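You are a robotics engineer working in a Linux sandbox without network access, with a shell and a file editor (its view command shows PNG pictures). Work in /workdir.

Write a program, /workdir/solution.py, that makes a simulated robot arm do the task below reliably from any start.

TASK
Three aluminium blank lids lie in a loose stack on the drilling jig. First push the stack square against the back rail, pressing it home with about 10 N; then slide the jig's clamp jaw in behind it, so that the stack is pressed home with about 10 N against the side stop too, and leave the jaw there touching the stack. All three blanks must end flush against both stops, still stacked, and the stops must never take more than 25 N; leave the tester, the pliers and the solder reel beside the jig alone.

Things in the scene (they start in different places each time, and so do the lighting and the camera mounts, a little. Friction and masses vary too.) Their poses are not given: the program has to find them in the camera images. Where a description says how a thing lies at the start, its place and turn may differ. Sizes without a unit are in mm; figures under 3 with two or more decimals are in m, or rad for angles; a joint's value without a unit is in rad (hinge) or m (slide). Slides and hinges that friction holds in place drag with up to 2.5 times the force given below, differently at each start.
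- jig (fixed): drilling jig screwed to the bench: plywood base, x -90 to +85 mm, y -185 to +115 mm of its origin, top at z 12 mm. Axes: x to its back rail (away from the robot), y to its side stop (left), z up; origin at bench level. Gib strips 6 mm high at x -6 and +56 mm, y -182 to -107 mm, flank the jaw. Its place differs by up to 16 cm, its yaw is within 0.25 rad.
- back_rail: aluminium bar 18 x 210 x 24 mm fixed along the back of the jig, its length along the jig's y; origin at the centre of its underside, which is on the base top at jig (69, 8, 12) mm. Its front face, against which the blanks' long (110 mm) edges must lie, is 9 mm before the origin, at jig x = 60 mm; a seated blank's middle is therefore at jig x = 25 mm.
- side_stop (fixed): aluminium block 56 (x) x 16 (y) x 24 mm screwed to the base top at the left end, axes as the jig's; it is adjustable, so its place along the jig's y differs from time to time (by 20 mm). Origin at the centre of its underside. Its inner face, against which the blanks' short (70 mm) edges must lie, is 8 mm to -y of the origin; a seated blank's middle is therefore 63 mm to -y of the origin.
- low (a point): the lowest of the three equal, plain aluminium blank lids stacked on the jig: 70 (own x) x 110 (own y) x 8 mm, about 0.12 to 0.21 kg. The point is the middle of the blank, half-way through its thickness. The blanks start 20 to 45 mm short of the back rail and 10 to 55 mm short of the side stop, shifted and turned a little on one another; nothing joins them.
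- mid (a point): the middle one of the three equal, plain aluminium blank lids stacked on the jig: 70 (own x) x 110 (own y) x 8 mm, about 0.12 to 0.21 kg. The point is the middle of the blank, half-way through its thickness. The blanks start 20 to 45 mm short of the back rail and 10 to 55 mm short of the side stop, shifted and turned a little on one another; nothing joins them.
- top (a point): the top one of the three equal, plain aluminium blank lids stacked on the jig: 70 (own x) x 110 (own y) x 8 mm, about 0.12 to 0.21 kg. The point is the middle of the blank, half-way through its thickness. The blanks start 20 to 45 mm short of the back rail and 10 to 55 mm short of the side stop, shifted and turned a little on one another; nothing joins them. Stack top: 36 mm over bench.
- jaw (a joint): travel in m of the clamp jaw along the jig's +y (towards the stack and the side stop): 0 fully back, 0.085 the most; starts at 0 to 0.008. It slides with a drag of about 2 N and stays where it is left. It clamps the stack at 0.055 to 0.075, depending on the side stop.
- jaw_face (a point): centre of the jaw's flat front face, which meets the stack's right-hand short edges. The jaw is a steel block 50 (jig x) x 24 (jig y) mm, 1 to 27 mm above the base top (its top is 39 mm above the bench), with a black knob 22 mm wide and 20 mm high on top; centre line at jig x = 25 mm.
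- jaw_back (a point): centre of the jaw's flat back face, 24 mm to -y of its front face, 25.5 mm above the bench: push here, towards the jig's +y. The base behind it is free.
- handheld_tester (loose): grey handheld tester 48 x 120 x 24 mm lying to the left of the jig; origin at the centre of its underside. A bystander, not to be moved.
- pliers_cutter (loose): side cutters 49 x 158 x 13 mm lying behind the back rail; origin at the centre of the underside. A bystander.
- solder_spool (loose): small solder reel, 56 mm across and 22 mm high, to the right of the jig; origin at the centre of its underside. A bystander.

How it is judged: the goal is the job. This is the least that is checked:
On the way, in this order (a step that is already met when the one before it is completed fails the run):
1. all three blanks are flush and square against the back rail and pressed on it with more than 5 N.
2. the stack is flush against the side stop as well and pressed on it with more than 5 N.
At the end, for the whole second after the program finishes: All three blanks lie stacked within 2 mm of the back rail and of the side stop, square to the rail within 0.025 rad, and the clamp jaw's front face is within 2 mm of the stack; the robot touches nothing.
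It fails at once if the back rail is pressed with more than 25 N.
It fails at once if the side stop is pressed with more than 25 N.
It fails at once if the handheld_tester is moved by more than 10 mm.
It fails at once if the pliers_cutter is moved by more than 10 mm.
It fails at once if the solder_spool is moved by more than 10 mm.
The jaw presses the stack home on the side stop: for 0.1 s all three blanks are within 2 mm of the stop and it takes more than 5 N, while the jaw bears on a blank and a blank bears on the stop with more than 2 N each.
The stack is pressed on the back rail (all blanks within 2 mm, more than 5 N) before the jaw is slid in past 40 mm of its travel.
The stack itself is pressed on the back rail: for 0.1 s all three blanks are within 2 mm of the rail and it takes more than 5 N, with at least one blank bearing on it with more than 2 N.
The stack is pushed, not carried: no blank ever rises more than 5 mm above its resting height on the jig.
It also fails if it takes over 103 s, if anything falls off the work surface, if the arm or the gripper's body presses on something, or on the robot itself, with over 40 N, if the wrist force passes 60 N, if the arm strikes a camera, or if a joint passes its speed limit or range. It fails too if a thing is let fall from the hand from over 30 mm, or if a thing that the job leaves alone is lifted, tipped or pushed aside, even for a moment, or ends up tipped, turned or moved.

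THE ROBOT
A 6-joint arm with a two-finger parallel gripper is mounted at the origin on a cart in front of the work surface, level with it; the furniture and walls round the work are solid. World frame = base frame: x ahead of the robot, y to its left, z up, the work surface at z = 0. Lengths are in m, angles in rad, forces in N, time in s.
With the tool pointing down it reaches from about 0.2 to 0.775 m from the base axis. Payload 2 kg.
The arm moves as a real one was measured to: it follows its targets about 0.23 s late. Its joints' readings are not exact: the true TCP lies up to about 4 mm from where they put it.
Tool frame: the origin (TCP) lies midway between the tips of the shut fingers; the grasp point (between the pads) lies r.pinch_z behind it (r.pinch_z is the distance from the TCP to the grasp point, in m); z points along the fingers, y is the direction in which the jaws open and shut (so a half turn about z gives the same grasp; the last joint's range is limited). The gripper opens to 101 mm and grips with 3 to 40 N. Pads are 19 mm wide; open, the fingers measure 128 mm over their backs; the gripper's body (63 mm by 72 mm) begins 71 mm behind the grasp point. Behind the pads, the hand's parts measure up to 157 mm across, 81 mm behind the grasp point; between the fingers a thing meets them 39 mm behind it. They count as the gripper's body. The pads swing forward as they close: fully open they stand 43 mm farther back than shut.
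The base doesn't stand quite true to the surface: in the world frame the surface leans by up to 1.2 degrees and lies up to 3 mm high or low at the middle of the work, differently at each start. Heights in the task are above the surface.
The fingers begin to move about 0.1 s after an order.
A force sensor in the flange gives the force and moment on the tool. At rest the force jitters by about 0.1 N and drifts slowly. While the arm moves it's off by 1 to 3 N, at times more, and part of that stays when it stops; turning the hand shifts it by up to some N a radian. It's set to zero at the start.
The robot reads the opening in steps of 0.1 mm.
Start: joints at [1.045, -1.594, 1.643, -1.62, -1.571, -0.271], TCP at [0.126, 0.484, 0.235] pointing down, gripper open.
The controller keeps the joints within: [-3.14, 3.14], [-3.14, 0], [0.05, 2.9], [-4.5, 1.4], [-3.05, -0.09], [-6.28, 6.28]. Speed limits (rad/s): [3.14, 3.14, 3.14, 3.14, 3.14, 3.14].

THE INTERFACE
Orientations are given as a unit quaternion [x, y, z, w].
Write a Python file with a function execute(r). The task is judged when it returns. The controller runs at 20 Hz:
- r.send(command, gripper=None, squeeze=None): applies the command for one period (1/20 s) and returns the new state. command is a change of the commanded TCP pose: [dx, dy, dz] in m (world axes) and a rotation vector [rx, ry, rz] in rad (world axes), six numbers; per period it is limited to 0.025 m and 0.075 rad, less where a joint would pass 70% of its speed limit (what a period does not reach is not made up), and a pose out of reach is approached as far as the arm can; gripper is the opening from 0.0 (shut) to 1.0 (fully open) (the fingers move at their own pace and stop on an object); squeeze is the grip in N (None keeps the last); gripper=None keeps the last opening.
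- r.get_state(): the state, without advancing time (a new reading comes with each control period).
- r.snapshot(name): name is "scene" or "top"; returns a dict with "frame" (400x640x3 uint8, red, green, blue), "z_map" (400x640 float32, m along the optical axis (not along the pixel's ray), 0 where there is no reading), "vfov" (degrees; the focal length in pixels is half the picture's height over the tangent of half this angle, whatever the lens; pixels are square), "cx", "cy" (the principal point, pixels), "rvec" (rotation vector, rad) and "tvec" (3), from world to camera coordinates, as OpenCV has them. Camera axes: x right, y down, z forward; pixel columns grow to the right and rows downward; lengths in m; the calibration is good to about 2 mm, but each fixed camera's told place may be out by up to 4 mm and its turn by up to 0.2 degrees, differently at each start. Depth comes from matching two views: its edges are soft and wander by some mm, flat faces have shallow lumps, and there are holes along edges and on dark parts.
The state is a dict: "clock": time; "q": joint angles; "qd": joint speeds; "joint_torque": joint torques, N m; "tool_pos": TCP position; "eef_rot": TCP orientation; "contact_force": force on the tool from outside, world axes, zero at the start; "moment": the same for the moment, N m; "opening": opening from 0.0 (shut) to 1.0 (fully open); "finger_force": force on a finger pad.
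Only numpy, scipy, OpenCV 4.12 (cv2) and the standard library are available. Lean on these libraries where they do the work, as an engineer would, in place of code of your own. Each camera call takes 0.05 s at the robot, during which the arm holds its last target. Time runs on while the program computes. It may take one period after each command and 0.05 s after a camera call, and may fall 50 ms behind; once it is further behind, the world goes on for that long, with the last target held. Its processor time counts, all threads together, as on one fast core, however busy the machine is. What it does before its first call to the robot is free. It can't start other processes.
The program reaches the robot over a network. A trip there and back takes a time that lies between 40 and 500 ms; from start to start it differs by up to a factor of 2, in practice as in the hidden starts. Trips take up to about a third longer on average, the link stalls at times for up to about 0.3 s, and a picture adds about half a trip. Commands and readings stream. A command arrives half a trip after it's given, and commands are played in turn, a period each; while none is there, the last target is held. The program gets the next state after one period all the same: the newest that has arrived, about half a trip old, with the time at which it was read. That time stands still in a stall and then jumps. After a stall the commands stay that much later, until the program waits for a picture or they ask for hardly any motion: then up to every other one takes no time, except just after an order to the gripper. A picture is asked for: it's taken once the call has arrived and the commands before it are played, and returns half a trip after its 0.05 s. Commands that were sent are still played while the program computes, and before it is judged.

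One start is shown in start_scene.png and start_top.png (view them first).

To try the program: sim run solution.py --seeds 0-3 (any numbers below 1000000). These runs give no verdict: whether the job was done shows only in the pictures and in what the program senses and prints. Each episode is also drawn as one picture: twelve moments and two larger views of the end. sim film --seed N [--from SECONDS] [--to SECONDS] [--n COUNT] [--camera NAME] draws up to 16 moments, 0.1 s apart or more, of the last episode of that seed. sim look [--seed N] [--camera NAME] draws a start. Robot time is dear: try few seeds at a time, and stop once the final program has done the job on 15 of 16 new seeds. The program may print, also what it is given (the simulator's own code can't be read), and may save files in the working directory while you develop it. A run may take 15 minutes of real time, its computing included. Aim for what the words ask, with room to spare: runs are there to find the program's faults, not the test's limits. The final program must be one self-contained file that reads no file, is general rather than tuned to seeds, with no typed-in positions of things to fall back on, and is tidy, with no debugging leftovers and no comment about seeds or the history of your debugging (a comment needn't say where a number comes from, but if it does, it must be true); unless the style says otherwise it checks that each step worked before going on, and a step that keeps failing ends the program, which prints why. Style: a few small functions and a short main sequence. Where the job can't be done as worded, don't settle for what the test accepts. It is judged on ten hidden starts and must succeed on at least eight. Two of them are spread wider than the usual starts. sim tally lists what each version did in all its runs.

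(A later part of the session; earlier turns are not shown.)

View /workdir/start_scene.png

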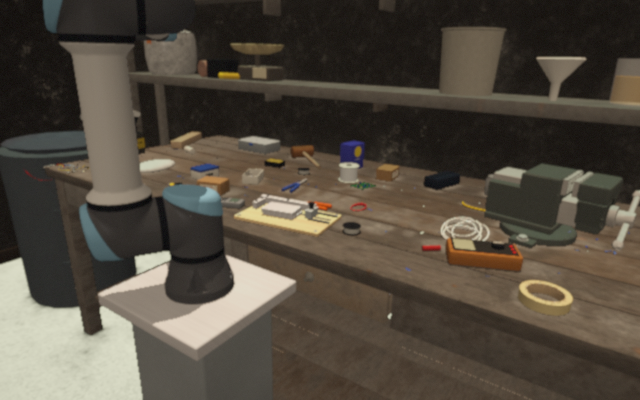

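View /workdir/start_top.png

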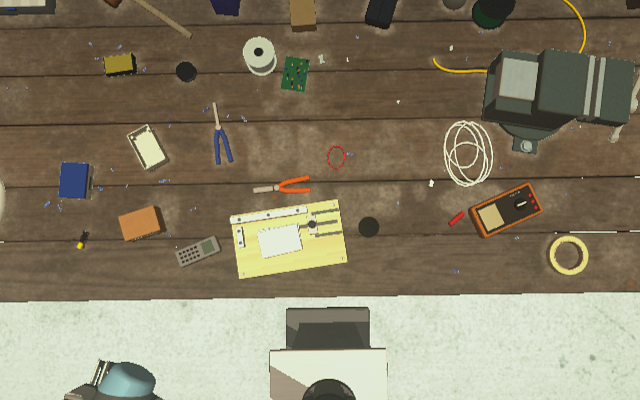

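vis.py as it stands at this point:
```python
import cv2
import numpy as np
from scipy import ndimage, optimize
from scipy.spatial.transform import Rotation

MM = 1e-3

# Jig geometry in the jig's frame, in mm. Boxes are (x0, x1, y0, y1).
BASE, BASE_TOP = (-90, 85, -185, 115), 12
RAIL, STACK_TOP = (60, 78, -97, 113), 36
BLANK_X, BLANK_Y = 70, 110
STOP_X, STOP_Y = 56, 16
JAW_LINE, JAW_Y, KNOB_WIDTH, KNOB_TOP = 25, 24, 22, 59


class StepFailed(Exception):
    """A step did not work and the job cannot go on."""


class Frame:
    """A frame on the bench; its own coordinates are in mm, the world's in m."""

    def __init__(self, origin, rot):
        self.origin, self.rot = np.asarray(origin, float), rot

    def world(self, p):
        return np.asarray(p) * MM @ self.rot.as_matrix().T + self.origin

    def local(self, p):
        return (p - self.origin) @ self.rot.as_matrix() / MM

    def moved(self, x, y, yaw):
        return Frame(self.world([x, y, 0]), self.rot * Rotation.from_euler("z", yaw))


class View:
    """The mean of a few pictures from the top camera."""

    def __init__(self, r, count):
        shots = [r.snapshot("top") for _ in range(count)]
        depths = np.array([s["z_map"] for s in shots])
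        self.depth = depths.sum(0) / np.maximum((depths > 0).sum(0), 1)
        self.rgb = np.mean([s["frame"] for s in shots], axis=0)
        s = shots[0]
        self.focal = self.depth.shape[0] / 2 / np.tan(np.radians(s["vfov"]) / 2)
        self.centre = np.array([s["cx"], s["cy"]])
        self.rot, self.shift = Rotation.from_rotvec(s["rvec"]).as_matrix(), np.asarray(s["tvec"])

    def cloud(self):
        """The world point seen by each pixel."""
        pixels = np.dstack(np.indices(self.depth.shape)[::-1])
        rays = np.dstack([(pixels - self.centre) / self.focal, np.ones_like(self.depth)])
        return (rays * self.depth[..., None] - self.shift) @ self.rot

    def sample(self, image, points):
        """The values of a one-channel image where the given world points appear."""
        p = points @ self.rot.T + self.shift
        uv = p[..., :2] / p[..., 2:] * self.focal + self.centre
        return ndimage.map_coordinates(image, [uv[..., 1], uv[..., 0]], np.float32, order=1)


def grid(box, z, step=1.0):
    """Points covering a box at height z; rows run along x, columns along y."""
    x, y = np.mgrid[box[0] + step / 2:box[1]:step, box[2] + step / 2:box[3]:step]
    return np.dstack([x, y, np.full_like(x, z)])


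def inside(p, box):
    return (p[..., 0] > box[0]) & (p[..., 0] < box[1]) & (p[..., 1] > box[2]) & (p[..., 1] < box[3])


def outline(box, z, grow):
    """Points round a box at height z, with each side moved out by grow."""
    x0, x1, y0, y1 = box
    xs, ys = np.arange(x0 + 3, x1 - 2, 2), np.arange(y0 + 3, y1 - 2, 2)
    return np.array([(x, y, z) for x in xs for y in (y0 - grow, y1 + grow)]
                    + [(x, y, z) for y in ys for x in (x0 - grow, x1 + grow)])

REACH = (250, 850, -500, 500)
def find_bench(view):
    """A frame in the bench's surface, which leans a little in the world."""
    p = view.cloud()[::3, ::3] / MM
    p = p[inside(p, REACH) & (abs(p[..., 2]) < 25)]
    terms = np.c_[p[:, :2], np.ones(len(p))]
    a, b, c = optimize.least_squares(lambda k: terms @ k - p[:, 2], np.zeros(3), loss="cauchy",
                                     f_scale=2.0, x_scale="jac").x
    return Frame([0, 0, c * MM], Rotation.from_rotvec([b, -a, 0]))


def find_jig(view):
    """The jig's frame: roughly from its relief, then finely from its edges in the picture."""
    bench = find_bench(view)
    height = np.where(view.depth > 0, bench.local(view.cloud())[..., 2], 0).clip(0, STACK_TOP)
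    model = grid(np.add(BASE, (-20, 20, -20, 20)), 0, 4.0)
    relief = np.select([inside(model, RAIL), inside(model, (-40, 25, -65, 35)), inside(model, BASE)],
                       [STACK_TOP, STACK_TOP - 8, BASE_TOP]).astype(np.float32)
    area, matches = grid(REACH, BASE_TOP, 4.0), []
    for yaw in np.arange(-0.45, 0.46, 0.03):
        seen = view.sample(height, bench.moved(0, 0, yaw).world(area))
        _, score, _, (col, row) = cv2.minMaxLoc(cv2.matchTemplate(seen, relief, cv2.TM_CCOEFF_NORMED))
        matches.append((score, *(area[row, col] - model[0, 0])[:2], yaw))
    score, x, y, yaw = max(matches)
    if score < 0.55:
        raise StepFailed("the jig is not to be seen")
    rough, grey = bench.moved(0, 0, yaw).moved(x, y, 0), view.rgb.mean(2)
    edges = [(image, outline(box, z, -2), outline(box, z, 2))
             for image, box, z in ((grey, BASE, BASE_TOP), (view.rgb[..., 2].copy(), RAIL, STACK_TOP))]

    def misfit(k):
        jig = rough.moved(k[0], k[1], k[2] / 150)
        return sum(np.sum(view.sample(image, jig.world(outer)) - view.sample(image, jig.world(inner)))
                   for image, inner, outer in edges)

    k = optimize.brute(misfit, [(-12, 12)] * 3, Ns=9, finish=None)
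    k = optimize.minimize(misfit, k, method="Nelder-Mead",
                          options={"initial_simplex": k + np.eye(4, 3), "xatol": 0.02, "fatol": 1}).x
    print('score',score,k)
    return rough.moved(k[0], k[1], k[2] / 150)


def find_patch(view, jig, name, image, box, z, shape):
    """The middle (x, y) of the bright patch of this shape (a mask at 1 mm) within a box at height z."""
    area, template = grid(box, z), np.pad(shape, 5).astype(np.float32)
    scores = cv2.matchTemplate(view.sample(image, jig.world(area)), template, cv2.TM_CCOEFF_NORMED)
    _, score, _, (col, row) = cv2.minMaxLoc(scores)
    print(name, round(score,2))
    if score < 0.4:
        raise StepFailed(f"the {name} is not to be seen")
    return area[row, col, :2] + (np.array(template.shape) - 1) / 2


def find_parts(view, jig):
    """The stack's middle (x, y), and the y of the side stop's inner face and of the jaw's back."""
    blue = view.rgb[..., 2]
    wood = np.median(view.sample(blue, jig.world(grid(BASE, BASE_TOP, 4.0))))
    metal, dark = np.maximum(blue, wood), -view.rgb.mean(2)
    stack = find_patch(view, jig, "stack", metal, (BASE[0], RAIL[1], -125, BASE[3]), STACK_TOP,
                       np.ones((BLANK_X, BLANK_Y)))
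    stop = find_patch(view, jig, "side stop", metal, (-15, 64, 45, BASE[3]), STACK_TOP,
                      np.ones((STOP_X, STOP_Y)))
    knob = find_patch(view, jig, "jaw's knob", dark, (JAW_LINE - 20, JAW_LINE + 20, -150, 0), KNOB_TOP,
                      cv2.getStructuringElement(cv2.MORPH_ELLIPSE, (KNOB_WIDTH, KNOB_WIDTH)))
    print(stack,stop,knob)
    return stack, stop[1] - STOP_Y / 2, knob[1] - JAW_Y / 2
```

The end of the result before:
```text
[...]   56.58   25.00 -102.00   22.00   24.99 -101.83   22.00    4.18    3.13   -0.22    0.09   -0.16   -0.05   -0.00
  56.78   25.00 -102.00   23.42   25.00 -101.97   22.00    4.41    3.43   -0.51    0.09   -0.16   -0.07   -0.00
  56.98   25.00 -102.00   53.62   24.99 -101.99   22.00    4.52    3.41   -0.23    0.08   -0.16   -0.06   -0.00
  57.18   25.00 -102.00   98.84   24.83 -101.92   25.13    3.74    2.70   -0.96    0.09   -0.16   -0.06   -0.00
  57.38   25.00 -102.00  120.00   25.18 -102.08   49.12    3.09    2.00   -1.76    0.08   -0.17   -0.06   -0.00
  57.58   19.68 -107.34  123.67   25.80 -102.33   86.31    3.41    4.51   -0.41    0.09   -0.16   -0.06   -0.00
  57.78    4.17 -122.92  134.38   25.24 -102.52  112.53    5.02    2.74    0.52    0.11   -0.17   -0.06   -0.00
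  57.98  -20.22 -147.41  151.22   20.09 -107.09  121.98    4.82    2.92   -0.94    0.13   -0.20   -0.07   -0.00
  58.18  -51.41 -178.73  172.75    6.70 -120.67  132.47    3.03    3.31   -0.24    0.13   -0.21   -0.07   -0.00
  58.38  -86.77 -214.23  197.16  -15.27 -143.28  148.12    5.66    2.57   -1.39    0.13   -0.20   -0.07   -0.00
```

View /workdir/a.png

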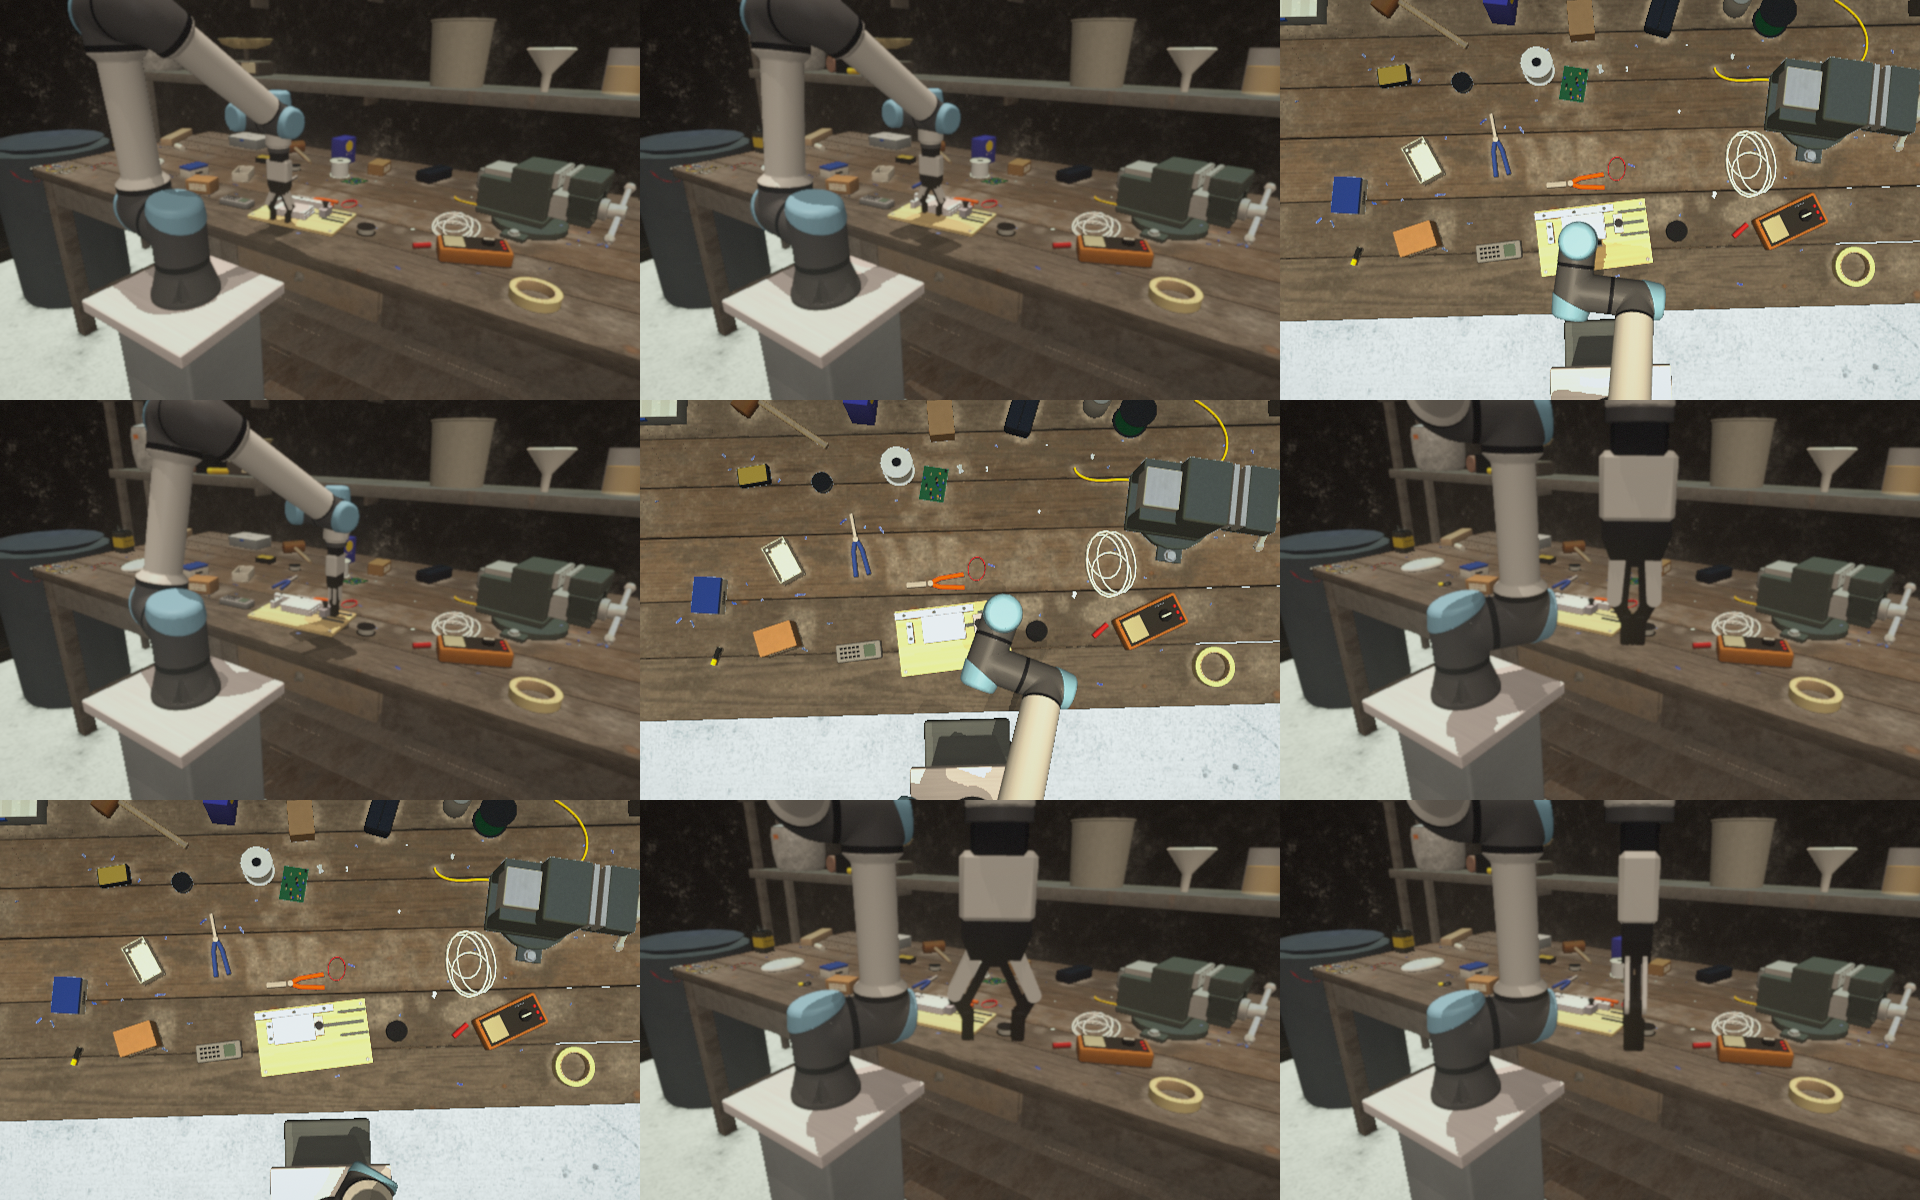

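```bash
cd /workdir; cat > solution.py <<'E'
"""Seat a stack of blanks on a drilling jig: against the back rail, then with the jaw against the side stop.

The top camera gives the layout to within about a centimetre; the rest is done by feel.
Lengths are in mm in the jig's frame unless said otherwise, forces in N, times in s.
"""
import cv2
import numpy as np
from scipy import ndimage, optimize
from scipy.spatial.transform import Rotation

MM, PERIOD = 1e-3, 0.05
X, Y, Z = np.eye(3)

# The jig and the blanks. Boxes are (x0, x1, y0, y1).
BASE, BASE_TOP = (-90, 85, -185, 115), 12
RAIL, STACK_TOP = (60, 78, -97, 113), 36
BLANK_X, BLANK_Y = 70, 110
STOP_X, STOP_Y = 56, 16
JAW_LINE, JAW_Y, KNOB_WIDTH, KNOB_TOP = 25, 24, 22, 59
SEATED_FRONT = RAIL[0] - BLANK_X

# The hand.
REACH = (220, 850, -500, 500)  # the part of the bench that is searched, from the robot's base
PAD_HALF = 9.5
SPREAD, SPREAD_RISE = 0.4, 4   # the opening for pushing the stack, and how far it draws the tips back
TRAVEL_HEIGHT = 90
SKIM = 2.5                     # the tips' height over the base, so that they catch the lowest blank
OVER_GIBS = 9                  # the tips' height over the base behind the jaw

# Feeling the way.
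DOUBT, HEIGHT_DOUBT = 15, 11   # how far camera and arm may disagree, sideways and in height
TOUCH_FORCE, TOUCH_SPEED = 4.0, 1.0
PRESS_FORCE, MOST_DRAG = 10.0, 8.0
PRESS_GAIN, YIELD_GAIN = 0.14, 0.025  # mm/s per N, along and across the push
SEEN_TOLERANCE = 3.0
LAST_RETRY = 72                # a step begun later would not end in time


class StepFailed(Exception):
    """A step did not work and the job cannot go on."""


class Frame:
    """A frame on the bench; its own coordinates are in mm, the world's in m."""

    def __init__(self, origin, rot):
        self.origin, self.rot = np.asarray(origin, float), rot

    def world(self, p):
        return np.asarray(p) * MM @ self.rot.as_matrix().T + self.origin

    def local(self, p):
        return (p - self.origin) @ self.rot.as_matrix() / MM

    def moved(self, x, y, yaw):
        return Frame(self.world([x, y, 0]), self.rot * Rotation.from_euler("z", yaw))


# ---------------------------------------------------------------- seeing

class View:
    """The mean of a few pictures from the top camera."""

    def __init__(self, r, count=1):
        shots = [r.snapshot("top") for _ in range(count)]
        depths = np.array([s["z_map"] for s in shots])
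        self.depth = depths.sum(0) / np.maximum((depths > 0).sum(0), 1)
        self.rgb = np.mean([s["frame"] for s in shots], axis=0)
        self.grey, self.blue = self.rgb.mean(2), self.rgb[..., 2].copy()
        s = shots[0]
        self.focal = self.depth.shape[0] / 2 / np.tan(np.radians(s["vfov"]) / 2)
        self.centre = np.array([s["cx"], s["cy"]])
        self.rot, self.shift = Rotation.from_rotvec(s["rvec"]).as_matrix(), np.asarray(s["tvec"])

    def cloud(self):
        """The world point seen by each pixel."""
        pixels = np.dstack(np.indices(self.depth.shape)[::-1])
        rays = np.dstack([(pixels - self.centre) / self.focal, np.ones_like(self.depth)])
        return (rays * self.depth[..., None] - self.shift) @ self.rot

    def sample(self, image, points):
        """The values of a one-channel image where the given world points appear."""
        p = points @ self.rot.T + self.shift
        uv = p[..., :2] / p[..., 2:] * self.focal + self.centre
        return ndimage.map_coordinates(image, [uv[..., 1], uv[..., 0]], np.float32, order=1)


def grid(box, z, step=1.0):
    """Points covering a box at height z; the row gives x, the column y."""
    x, y = np.mgrid[box[0] + step / 2:box[1]:step, box[2] + step / 2:box[3]:step]
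    return np.dstack([x, y, np.full_like(x, z)])


def inside(p, box):
    return (p[..., 0] > box[0]) & (p[..., 0] < box[1]) & (p[..., 1] > box[2]) & (p[..., 1] < box[3])


def outline(box, z, grow):
    """Points round a box at height z, with each side moved out by grow."""
    x0, x1, y0, y1 = box
    xs, ys = np.arange(x0 + 3, x1 - 2, 2), np.arange(y0 + 3, y1 - 2, 2)
    return np.array([(x, y, z) for x in xs for y in (y0 - grow, y1 + grow)]
                    + [(x, y, z) for y in ys for x in (x0 - grow, x1 + grow)])


def find_bench(view):
    """A frame in the bench's surface, which leans a little in the world."""
    p = view.cloud()[::3, ::3] / MM
    p = p[inside(p, REACH) & (abs(p[..., 2]) < 25)]
    terms = np.c_[p[:, :2], np.ones(len(p))]
    a, b, c = optimize.least_squares(lambda k: terms @ k - p[:, 2], np.zeros(3), loss="cauchy",
                                     f_scale=2.0, x_scale="jac").x
    return Frame([0, 0, c * MM], Rotation.from_rotvec([b, -a, 0]))


def match_relief(view, bench):
    """A rough frame for the jig, from the heights of its base, its rail and the loose stack."""
    height = np.where(view.depth > 0, bench.local(view.cloud())[..., 2], 0).clip(0, STACK_TOP)
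    model, loose_stack = grid(np.add(BASE, (-20, 20, -20, 20)), 0, 4.0), (-40, 25, -65, 35)
    relief = np.select([inside(model, RAIL), inside(model, loose_stack), inside(model, BASE)],
                       [STACK_TOP, 0.8 * STACK_TOP, BASE_TOP]).astype(np.float32)
    area, matches = grid(REACH, BASE_TOP, 4.0), []
    for yaw in np.arange(-0.51, 0.52, 0.03):
        seen = view.sample(height, bench.moved(0, 0, yaw).world(area))
        _, score, _, (col, row) = cv2.minMaxLoc(cv2.matchTemplate(seen, relief, cv2.TM_CCOEFF_NORMED))
        matches.append((score, *(area[row, col] - model[0, 0])[:2], yaw))
    score, x, y, yaw = max(matches)
    if score < 0.55:
        raise StepFailed("the jig is not to be seen")
    return bench.moved(0, 0, yaw).moved(x, y, 0)


def find_jig(view):
    """The jig's frame, fitted to the edges of its base and its rail in the picture."""
    rough = match_relief(view, find_bench(view))
    edges = [(image, outline(box, z, -2), outline(box, z, 2))
             for image, box, z in ((view.grey, BASE, BASE_TOP), (view.blue, RAIL, STACK_TOP))]
    units = np.array([1, 1, 1 / 150])

    def misfit(k):
        jig = rough.moved(*k * units)
        return sum(np.sum(view.sample(image, jig.world(outer)) - view.sample(image, jig.world(inner)))
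                   for image, inner, outer in edges)

    k = optimize.brute(misfit, [(-12, 12)] * 3, Ns=9, finish=None)
    k = optimize.minimize(misfit, k, method="Nelder-Mead",
                          options={"initial_simplex": k + np.eye(4, 3), "xatol": 0.02, "fatol": 1}).x
    return rough.moved(*k * units)


def find_patch(view, jig, name, image, box, z, shape):
    """The middle (x, y) of the bright patch of this shape (a mask at 1 mm) within a box at height z."""
    area, template = grid(box, z), np.pad(shape, 5).astype(np.float32)
    scores = cv2.matchTemplate(view.sample(image, jig.world(area)), template, cv2.TM_CCOEFF_NORMED)
    _, score, _, (col, row) = cv2.minMaxLoc(scores)
    if score < 0.4:
        raise StepFailed(f"the {name} is not to be seen")
    return area[row, col, :2] + (np.array(template.shape) - 1) / 2


def find_stack_and_stop(view, jig):
    """The loose stack's middle (x, y) and the y of the side stop's inner face."""
    wood = np.median(view.sample(view.blue, jig.world(grid(BASE, BASE_TOP, 4.0))))
    metal = np.maximum(view.blue, wood)
    stack = find_patch(view, jig, "stack", metal, (BASE[0], RAIL[1], -125, BASE[3]), STACK_TOP,
                       np.ones((BLANK_X, BLANK_Y)))
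    stop = find_patch(view, jig, "side stop", metal, (-15, RAIL[0], 45, BASE[3] + 10), STACK_TOP,
                      np.ones((STOP_X, STOP_Y)))
    return stack, stop[1] - STOP_Y / 2


def find_jaw_back(view, jig):
    """The y of the jaw's back face, from its black knob."""
    disc = cv2.getStructuringElement(cv2.MORPH_ELLIPSE, (KNOB_WIDTH + 1, KNOB_WIDTH + 1))
    track = (JAW_LINE - 20, JAW_LINE + 20, -140, 0)
    return find_patch(view, jig, "jaw's knob", -view.grey, track, KNOB_TOP, disc)[1] - JAW_Y / 2


def rail_gap(view, jig, stack_y):
    """How far the worse end of the stack is off the rail, from where the plywood ends in front of it."""
    tint, gaps = view.blue / np.maximum(view.grey, 1), []
    for y in (stack_y - 25, stack_y + 25):
        strip = grid((BASE[0] + 10, SEATED_FRONT + 15, y - 20, y + 20), BASE_TOP, 0.25)
        rise = ndimage.gaussian_filter1d(view.sample(tint, jig.world(strip)).mean(1), 6, order=1)
        gaps.append(SEATED_FRONT - strip[rise.argmax(), 0, 0])
    return max(gaps)


# ---------------------------------------------------------------- moving

class Arm:
    """The robot, commanded and read in the jig's frame."""

    def __init__(self, r, jig):
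        self.r, self.jig, self.bias = r, jig, np.zeros(3)
        self.clock = -1.0
        state = r.get_state()
        self.read(state)
        self.target, self.rot = self.pos.copy(), Rotation.from_quat(state["eef_rot"])

    def read(self, state):
        self.fresh, self.clock = state["clock"] > self.clock, state["clock"]
        self.pos = self.jig.local(state["tool_pos"])
        self.force = self.jig.rot.inv().apply(state["contact_force"]) - self.bias

    def step(self, shift=(0, 0, 0), turn=(0, 0, 0), opening=None):
        """Command one period and return the force on the tool."""
        self.target, self.rot = self.target + shift, Rotation.from_rotvec(turn) * self.rot
        self.read(self.r.send(np.r_[self.jig.rot.apply(shift) * MM, turn], gripper=opening))
        return self.force

    def creep(self, velocity):
        """Move for one period, then wait out any stall of the link so as not to advance blind."""
        self.step(velocity * PERIOD)
        while not self.fresh:
            self.step()

    def move(self, goal, speed=200.0, facing=None, opening=None):
        """Ease along a line; facing turns the hand so that the pads' flat sides look that way."""
        shift, turn = goal - self.target, np.zeros(3)
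        if facing is not None:
            down = Rotation.from_matrix(np.column_stack([facing, np.cross(facing, Z), -Z]))
            turn = (self.jig.rot * down * self.rot.inv()).as_rotvec()
        count = int(max(np.linalg.norm(shift) / speed, np.linalg.norm(turn) / 0.8) / PERIOD) + 4
        for share in np.diff(-np.cos(np.linspace(0, np.pi, count + 1)) / 2):
            self.step(shift * share, turn * share, opening)

    def settle(self):
        """Wait in free air until the arm has caught up, then zero the force."""
        deadline = self.clock + 3
        while np.linalg.norm(self.target - self.pos) > 0.3:
            if self.clock > deadline:
                raise StepFailed("the arm did not reach its target")
            self.step()
        self.bias = self.bias + np.mean([self.step() for _ in range(10)][4:], axis=0)
        self.step()

    def lower_at(self, goal, facing, opening):
        """Travel to above a point and come straight down on it."""
        self.move([*goal[:2], TRAVEL_HEIGHT], facing=facing, opening=opening)
        self.move(goal, speed=60)
        self.settle()

    def stand_aside(self, facing=None):
        """Rise and go to where the arm does not hide the stack from the camera."""
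        self.move([*self.target[:2], TRAVEL_HEIGHT], speed=120)
        self.move([-30, BASE[2] - 20, TRAVEL_HEIGHT], facing=facing)
        self.settle()


def press(arm, direction, expected, name):
    """Push along direction until stopped near the expected place, press home there and back off.

    The press comes on top of the drag felt while sliding. The hand yields across the push, since
    the arm's flexing would otherwise bear down on the work and lose the press to friction.
    """
    arm.move(arm.target + direction * max(expected - DOUBT - arm.target @ direction, 0), speed=18)
    places, forces, held = [], [], 0
    deadline = arm.clock + 30
    while held * PERIOD < 0.7:
        place = arm.pos @ direction
        if place > expected + DOUBT + 5 or arm.clock > deadline:
            arm.move(arm.target - 8 * direction, speed=15)
            raise StepFailed(f"could not get a steady press on the {name}")
        places.append(place)
        forces.append(-arm.force @ direction)
        sliding = np.array(forces)[abs(place - 3 - np.array(places)) < 2]
        drag = np.clip(np.median(sliding) if sliding.size else forces[0], 0, MOST_DRAG)
        lack = PRESS_FORCE + drag - np.mean(forces[-2:])
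        across = arm.force + forces[-1] * direction
        arm.creep(PRESS_GAIN * min(lack, PRESS_FORCE) * direction + YIELD_GAIN * across)
        held = held + 1 if abs(lack) < 1.5 else 0
    print(f"{name}: pressed with {np.mean(forces[-held:]) - drag:.1f} N on top of {drag:.1f} N of drag")
    arm.move(arm.target - 8 * direction, speed=15)


# ---------------------------------------------------------------- the job

def feel_base(arm, spot):
    """The TCP's height when the spread fingers' tips touch the jig's base at this spot."""
    expected = BASE_TOP - SPREAD_RISE
    arm.lower_at([*spot, expected + HEIGHT_DOUBT], X, SPREAD)
    while arm.force[2] < TOUCH_FORCE:
        if arm.target[2] < expected - HEIGHT_DOUBT - 1:
            raise StepFailed("the fingers did not meet the jig's base")
        arm.creep(-TOUCH_SPEED * Z)
    floor = arm.pos[2]
    arm.step((floor + SKIM - arm.target[2]) * Z)
    arm.settle()
    return floor


def seat_on_rail(r, arm, start):
    """Push the stack home on the rail; return the gap that the camera then sees."""
    if np.linalg.norm(arm.target - start) > 1:
        arm.lower_at(start, X, SPREAD)
    press(arm, X, SEATED_FRONT - PAD_HALF, "back rail")
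    arm.stand_aside(facing=-Y)
    return rail_gap(View(r), arm.jig, start[1])


def clamp(r, arm, floor, stop_y):
    """Slide the jaw in until the stack is home on the side stop; return the gap that the camera then sees."""
    home = stop_y - BLANK_Y - JAW_Y
    behind = find_jaw_back(View(r), arm.jig) - PAD_HALF - DOUBT - 3
    arm.lower_at([JAW_LINE, behind, floor + SPREAD_RISE + OVER_GIBS], -Y, 0.0)
    press(arm, Y, home - PAD_HALF, "side stop")
    arm.stand_aside()
    return home - find_jaw_back(View(r), arm.jig)


def until_flush(arm, name, attempt):
    """Make an attempt, and a second one if the first leaves a gap and there is time."""
    gap = attempt()
    if gap > SEEN_TOLERANCE and arm.clock < LAST_RETRY:
        print(f"{name}: a gap of {gap:.1f} mm is left, trying again")
        gap = attempt()
    if gap > SEEN_TOLERANCE:
        raise StepFailed(f"the stack stays {gap:.1f} mm short of the {name}")


def execute(r):
    try:
        view = View(r, 2)
        jig = find_jig(view)
        stack, stop_y = find_stack_and_stop(view, jig)
        arm = Arm(r, jig)
        spot = [max(stack[0] - BLANK_X / 2 - PAD_HALF - DOUBT - 10, BASE[0] + 5), stack[1]]
        floor = feel_base(arm, spot)
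        until_flush(arm, "back rail", lambda: seat_on_rail(r, arm, [*spot, floor + SKIM]))
        until_flush(arm, "side stop", lambda: clamp(r, arm, floor, stop_y))
        if rail_gap(View(r), jig, stop_y - BLANK_Y / 2) > SEEN_TOLERANCE:
            raise StepFailed("the stack left the back rail while it was being clamped")
        print("done: the stack is seated and clamped")
    except StepFailed as why:
        print(f"stopped: {why}")
E
cat > hook.py <<'E'

import pickle as _pk
_L=[];_S=[];_E=[]
_st=Arm.step
def _step(s,*a,**k):
    f=_st(s,*a,**k); _L.append([s.clock,*s.target,*s.pos,*s.force,*s.jig.rot.inv().apply(s.r.get_state()['moment'])]); return f
Arm.step=_step
def _wrap(n):
    g=globals()[n]
    def w(*a):
        i=len(_L); o=g(*a); l=np.array(_L[i:])
        if n=='press':
            d=a[1]; k=(l[:,4:7]@d).argmax(); print('  press off %.2f at %.2f peak %.1f fz %.1f..%.1f  f_end %s t %.1f-%.1f'%(l[k,4:7]@d-a[2],l[k,4:7]@d,(-l[:,7:10]@d).max(),l[:,9].min(),l[:,9].max(),l[-15,7:10].round(1),l[0,0],l[-1,0])); _E.append((n,i,len(_L))); globals()['_arm']=a[0]
        elif n=='feel_base': print('  floor %.1f peak %.1f'%(o,l[:,9].max()),np.round(a[1])); globals()['_floor']=o
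        elif n=='find_jig': print('  jig',o.origin.round(3),o.rot.as_euler('xyz',degrees=True).round(1)); _E.append((o.origin,o.rot.as_quat()))
        else:
            print('  ',n,o)
            if n=='find_stack_and_stop': globals()['_stop']=o[1]; _E.append(o)
        return o
    globals()[n]=w
for _n in 'press feel_base find_jig find_stack_and_stop find_jaw_back rail_gap clamp'.split(): _wrap(_n)
_ex=execute
class _R:
    def __init__(s,r): s.r=r; s.send=r.send; s.get_state=r.get_state
    def snapshot(s,n): x=s.r.snapshot(n); _S.append(x); return x
def execute(r):
    r=_R(r); _ex(r)
    if REPROBE and _arm.clock<80:
        x=np.array(_L[_E[2][1]:_E[2][2]])[:,4].max()
        _arm.lower_at([x-8,_stop-55,_floor+1.2],X,SPREAD); press(_arm,X,x+DOUBT-4,'reprobe')
    n='data/r_%d.pkl'%(abs(_S[0]['tvec'][0])*1e7); print(n); _pk.dump((np.array(_L),_S,_E),open(n,'wb'))
E
(cat solution.py; echo REPROBE=True; cat hook.py) > dev.py; sim run dev.py --seeds 0-2
```

```text
seed 0: ran (76.44 s, 0.28 s of it while the program computed)
  peaks (forces smoothed over 0.04 s; joint_speed as a share of its limit): {'wrist_N': 15.57, 'joint_speed': 0.27}
  printed:
      jig [ 0.592 -0.015  0.002] [  0.6   0.2 -14. ]
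       find_stack_and_stop (array([-4., -8.]), np.float64(83.0))
      floor 8.0 peak 8.4 [-74.  -8.]
    back rail: pressed with 10.4 N on top of 2.1 N of drag
      press off -0.14 at -19.64 peak 13.2 fz -1.1..8.5  f_end [-12.7  -0.6   7.5] t 19.3-35.1
       rail_gap -1.375
       find_jaw_back -124.5
    side stop: pressed with 8.9 N on top of 5.9 N of drag
      press off -0.91 at -61.41 peak 15.6 fz -1.6..1.2  f_end [ -1.  -15.5  -0.7] t 42.9-61.3
       find_jaw_back -52.5
       clamp 1.5
       rail_gap -1.375
    done: the stack is seated and clamped
    reprobe: pressed with 10.2 N on top of 0.0 N of drag
      press off -11.18 at -19.82 peak 10.8 fz -0.8..7.8  f_end [-10.4  -1.2   6.9] t 69.6-75.0
    data/r_271256.pkl
seed 1: ran (75.91 s, 0.27 s of it while the program computed)
  peaks (forces smoothed over 0.04 s; joint_speed as a share of its limit): {'wrist_N': 15.96, 'joint_speed': 0.29}
  printed:
      jig [ 0.578  0.117 -0.001] [ 0.2  0.8 12.9]
       find_stack_and_stop (array([ -9., -14.]), np.float64(73.0))
      floor 7.7 peak 8.7 [-78. -14.]
    back rail: pressed with 10.2 N on top of 1.8 N of drag
      press off 3.91 at -15.59 peak 12.6 fz -1.1..7.8  f_end [-12.1   0.8   6.9] t 19.4-38.1
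       rail_gap -0.375
       find_jaw_back -118.5
    side stop: pressed with 9.1 N on top of 6.0 N of drag
      press off -5.54 at -76.04 peak 15.8 fz -3.1..0.8  f_end [  0.  -15.6  -1.9] t 46.1-60.4
       find_jaw_back -59.5
       clamp -1.5
       rail_gap -0.375
    done: the stack is seated and clamped
    reprobe: pressed with 10.5 N on top of 0.6 N of drag
      press off -11.01 at -15.60 peak 11.7 fz -0.9..7.6  f_end [-11.3   0.4   6.7] t 68.9-74.4
    data/r_197620.pkl
seed 2: ran (78.45 s, 0.29 s of it while the program computed)
  peaks (forces smoothed over 0.04 s; joint_speed as a share of its limit): {'wrist_N': 15.84, 'joint_speed': 0.28}
  printed:
      jig [0.557 0.105 0.003] [ 0.8 -0.4 11.2]
       find_stack_and_stop (array([-10.,  -9.]), np.float64(82.0))
      floor 5.2 peak 9.7 [-80.  -9.]
    back rail: pressed with 10.5 N on top of 2.4 N of drag
      press off -0.95 at -20.45 peak 13.7 fz -1.2..8.4  f_end [-13.    0.3   7.1] t 22.0-37.4
       rail_gap -0.625
       find_jaw_back -120.5
    side stop: pressed with 9.2 N on top of 6.5 N of drag
      press off -2.00 at -63.50 peak 16.2 fz -3.9..1.7  f_end [ -0.3 -16.2  -1.8] t 45.4-62.7
       find_jaw_back -53.5
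       clamp 1.5
       rail_gap -0.625
    done: the stack is seated and clamped
    reprobe: pressed with 10.6 N on top of 0.4 N of drag
      press off -11.04 at -20.49 peak 11.7 fz -0.9..8.4  f_end [-11.4   1.1   7.6] t 71.4-76.9
    data/r_329140.pkl
seed 0 drawn, picture: /workdir/pics/film_12_0.png
seed 1 drawn, picture: /workdir/pics/film_12_1.png
seed 2 drawn, picture: /workdir/pics/film_12_2.png
3 run
```

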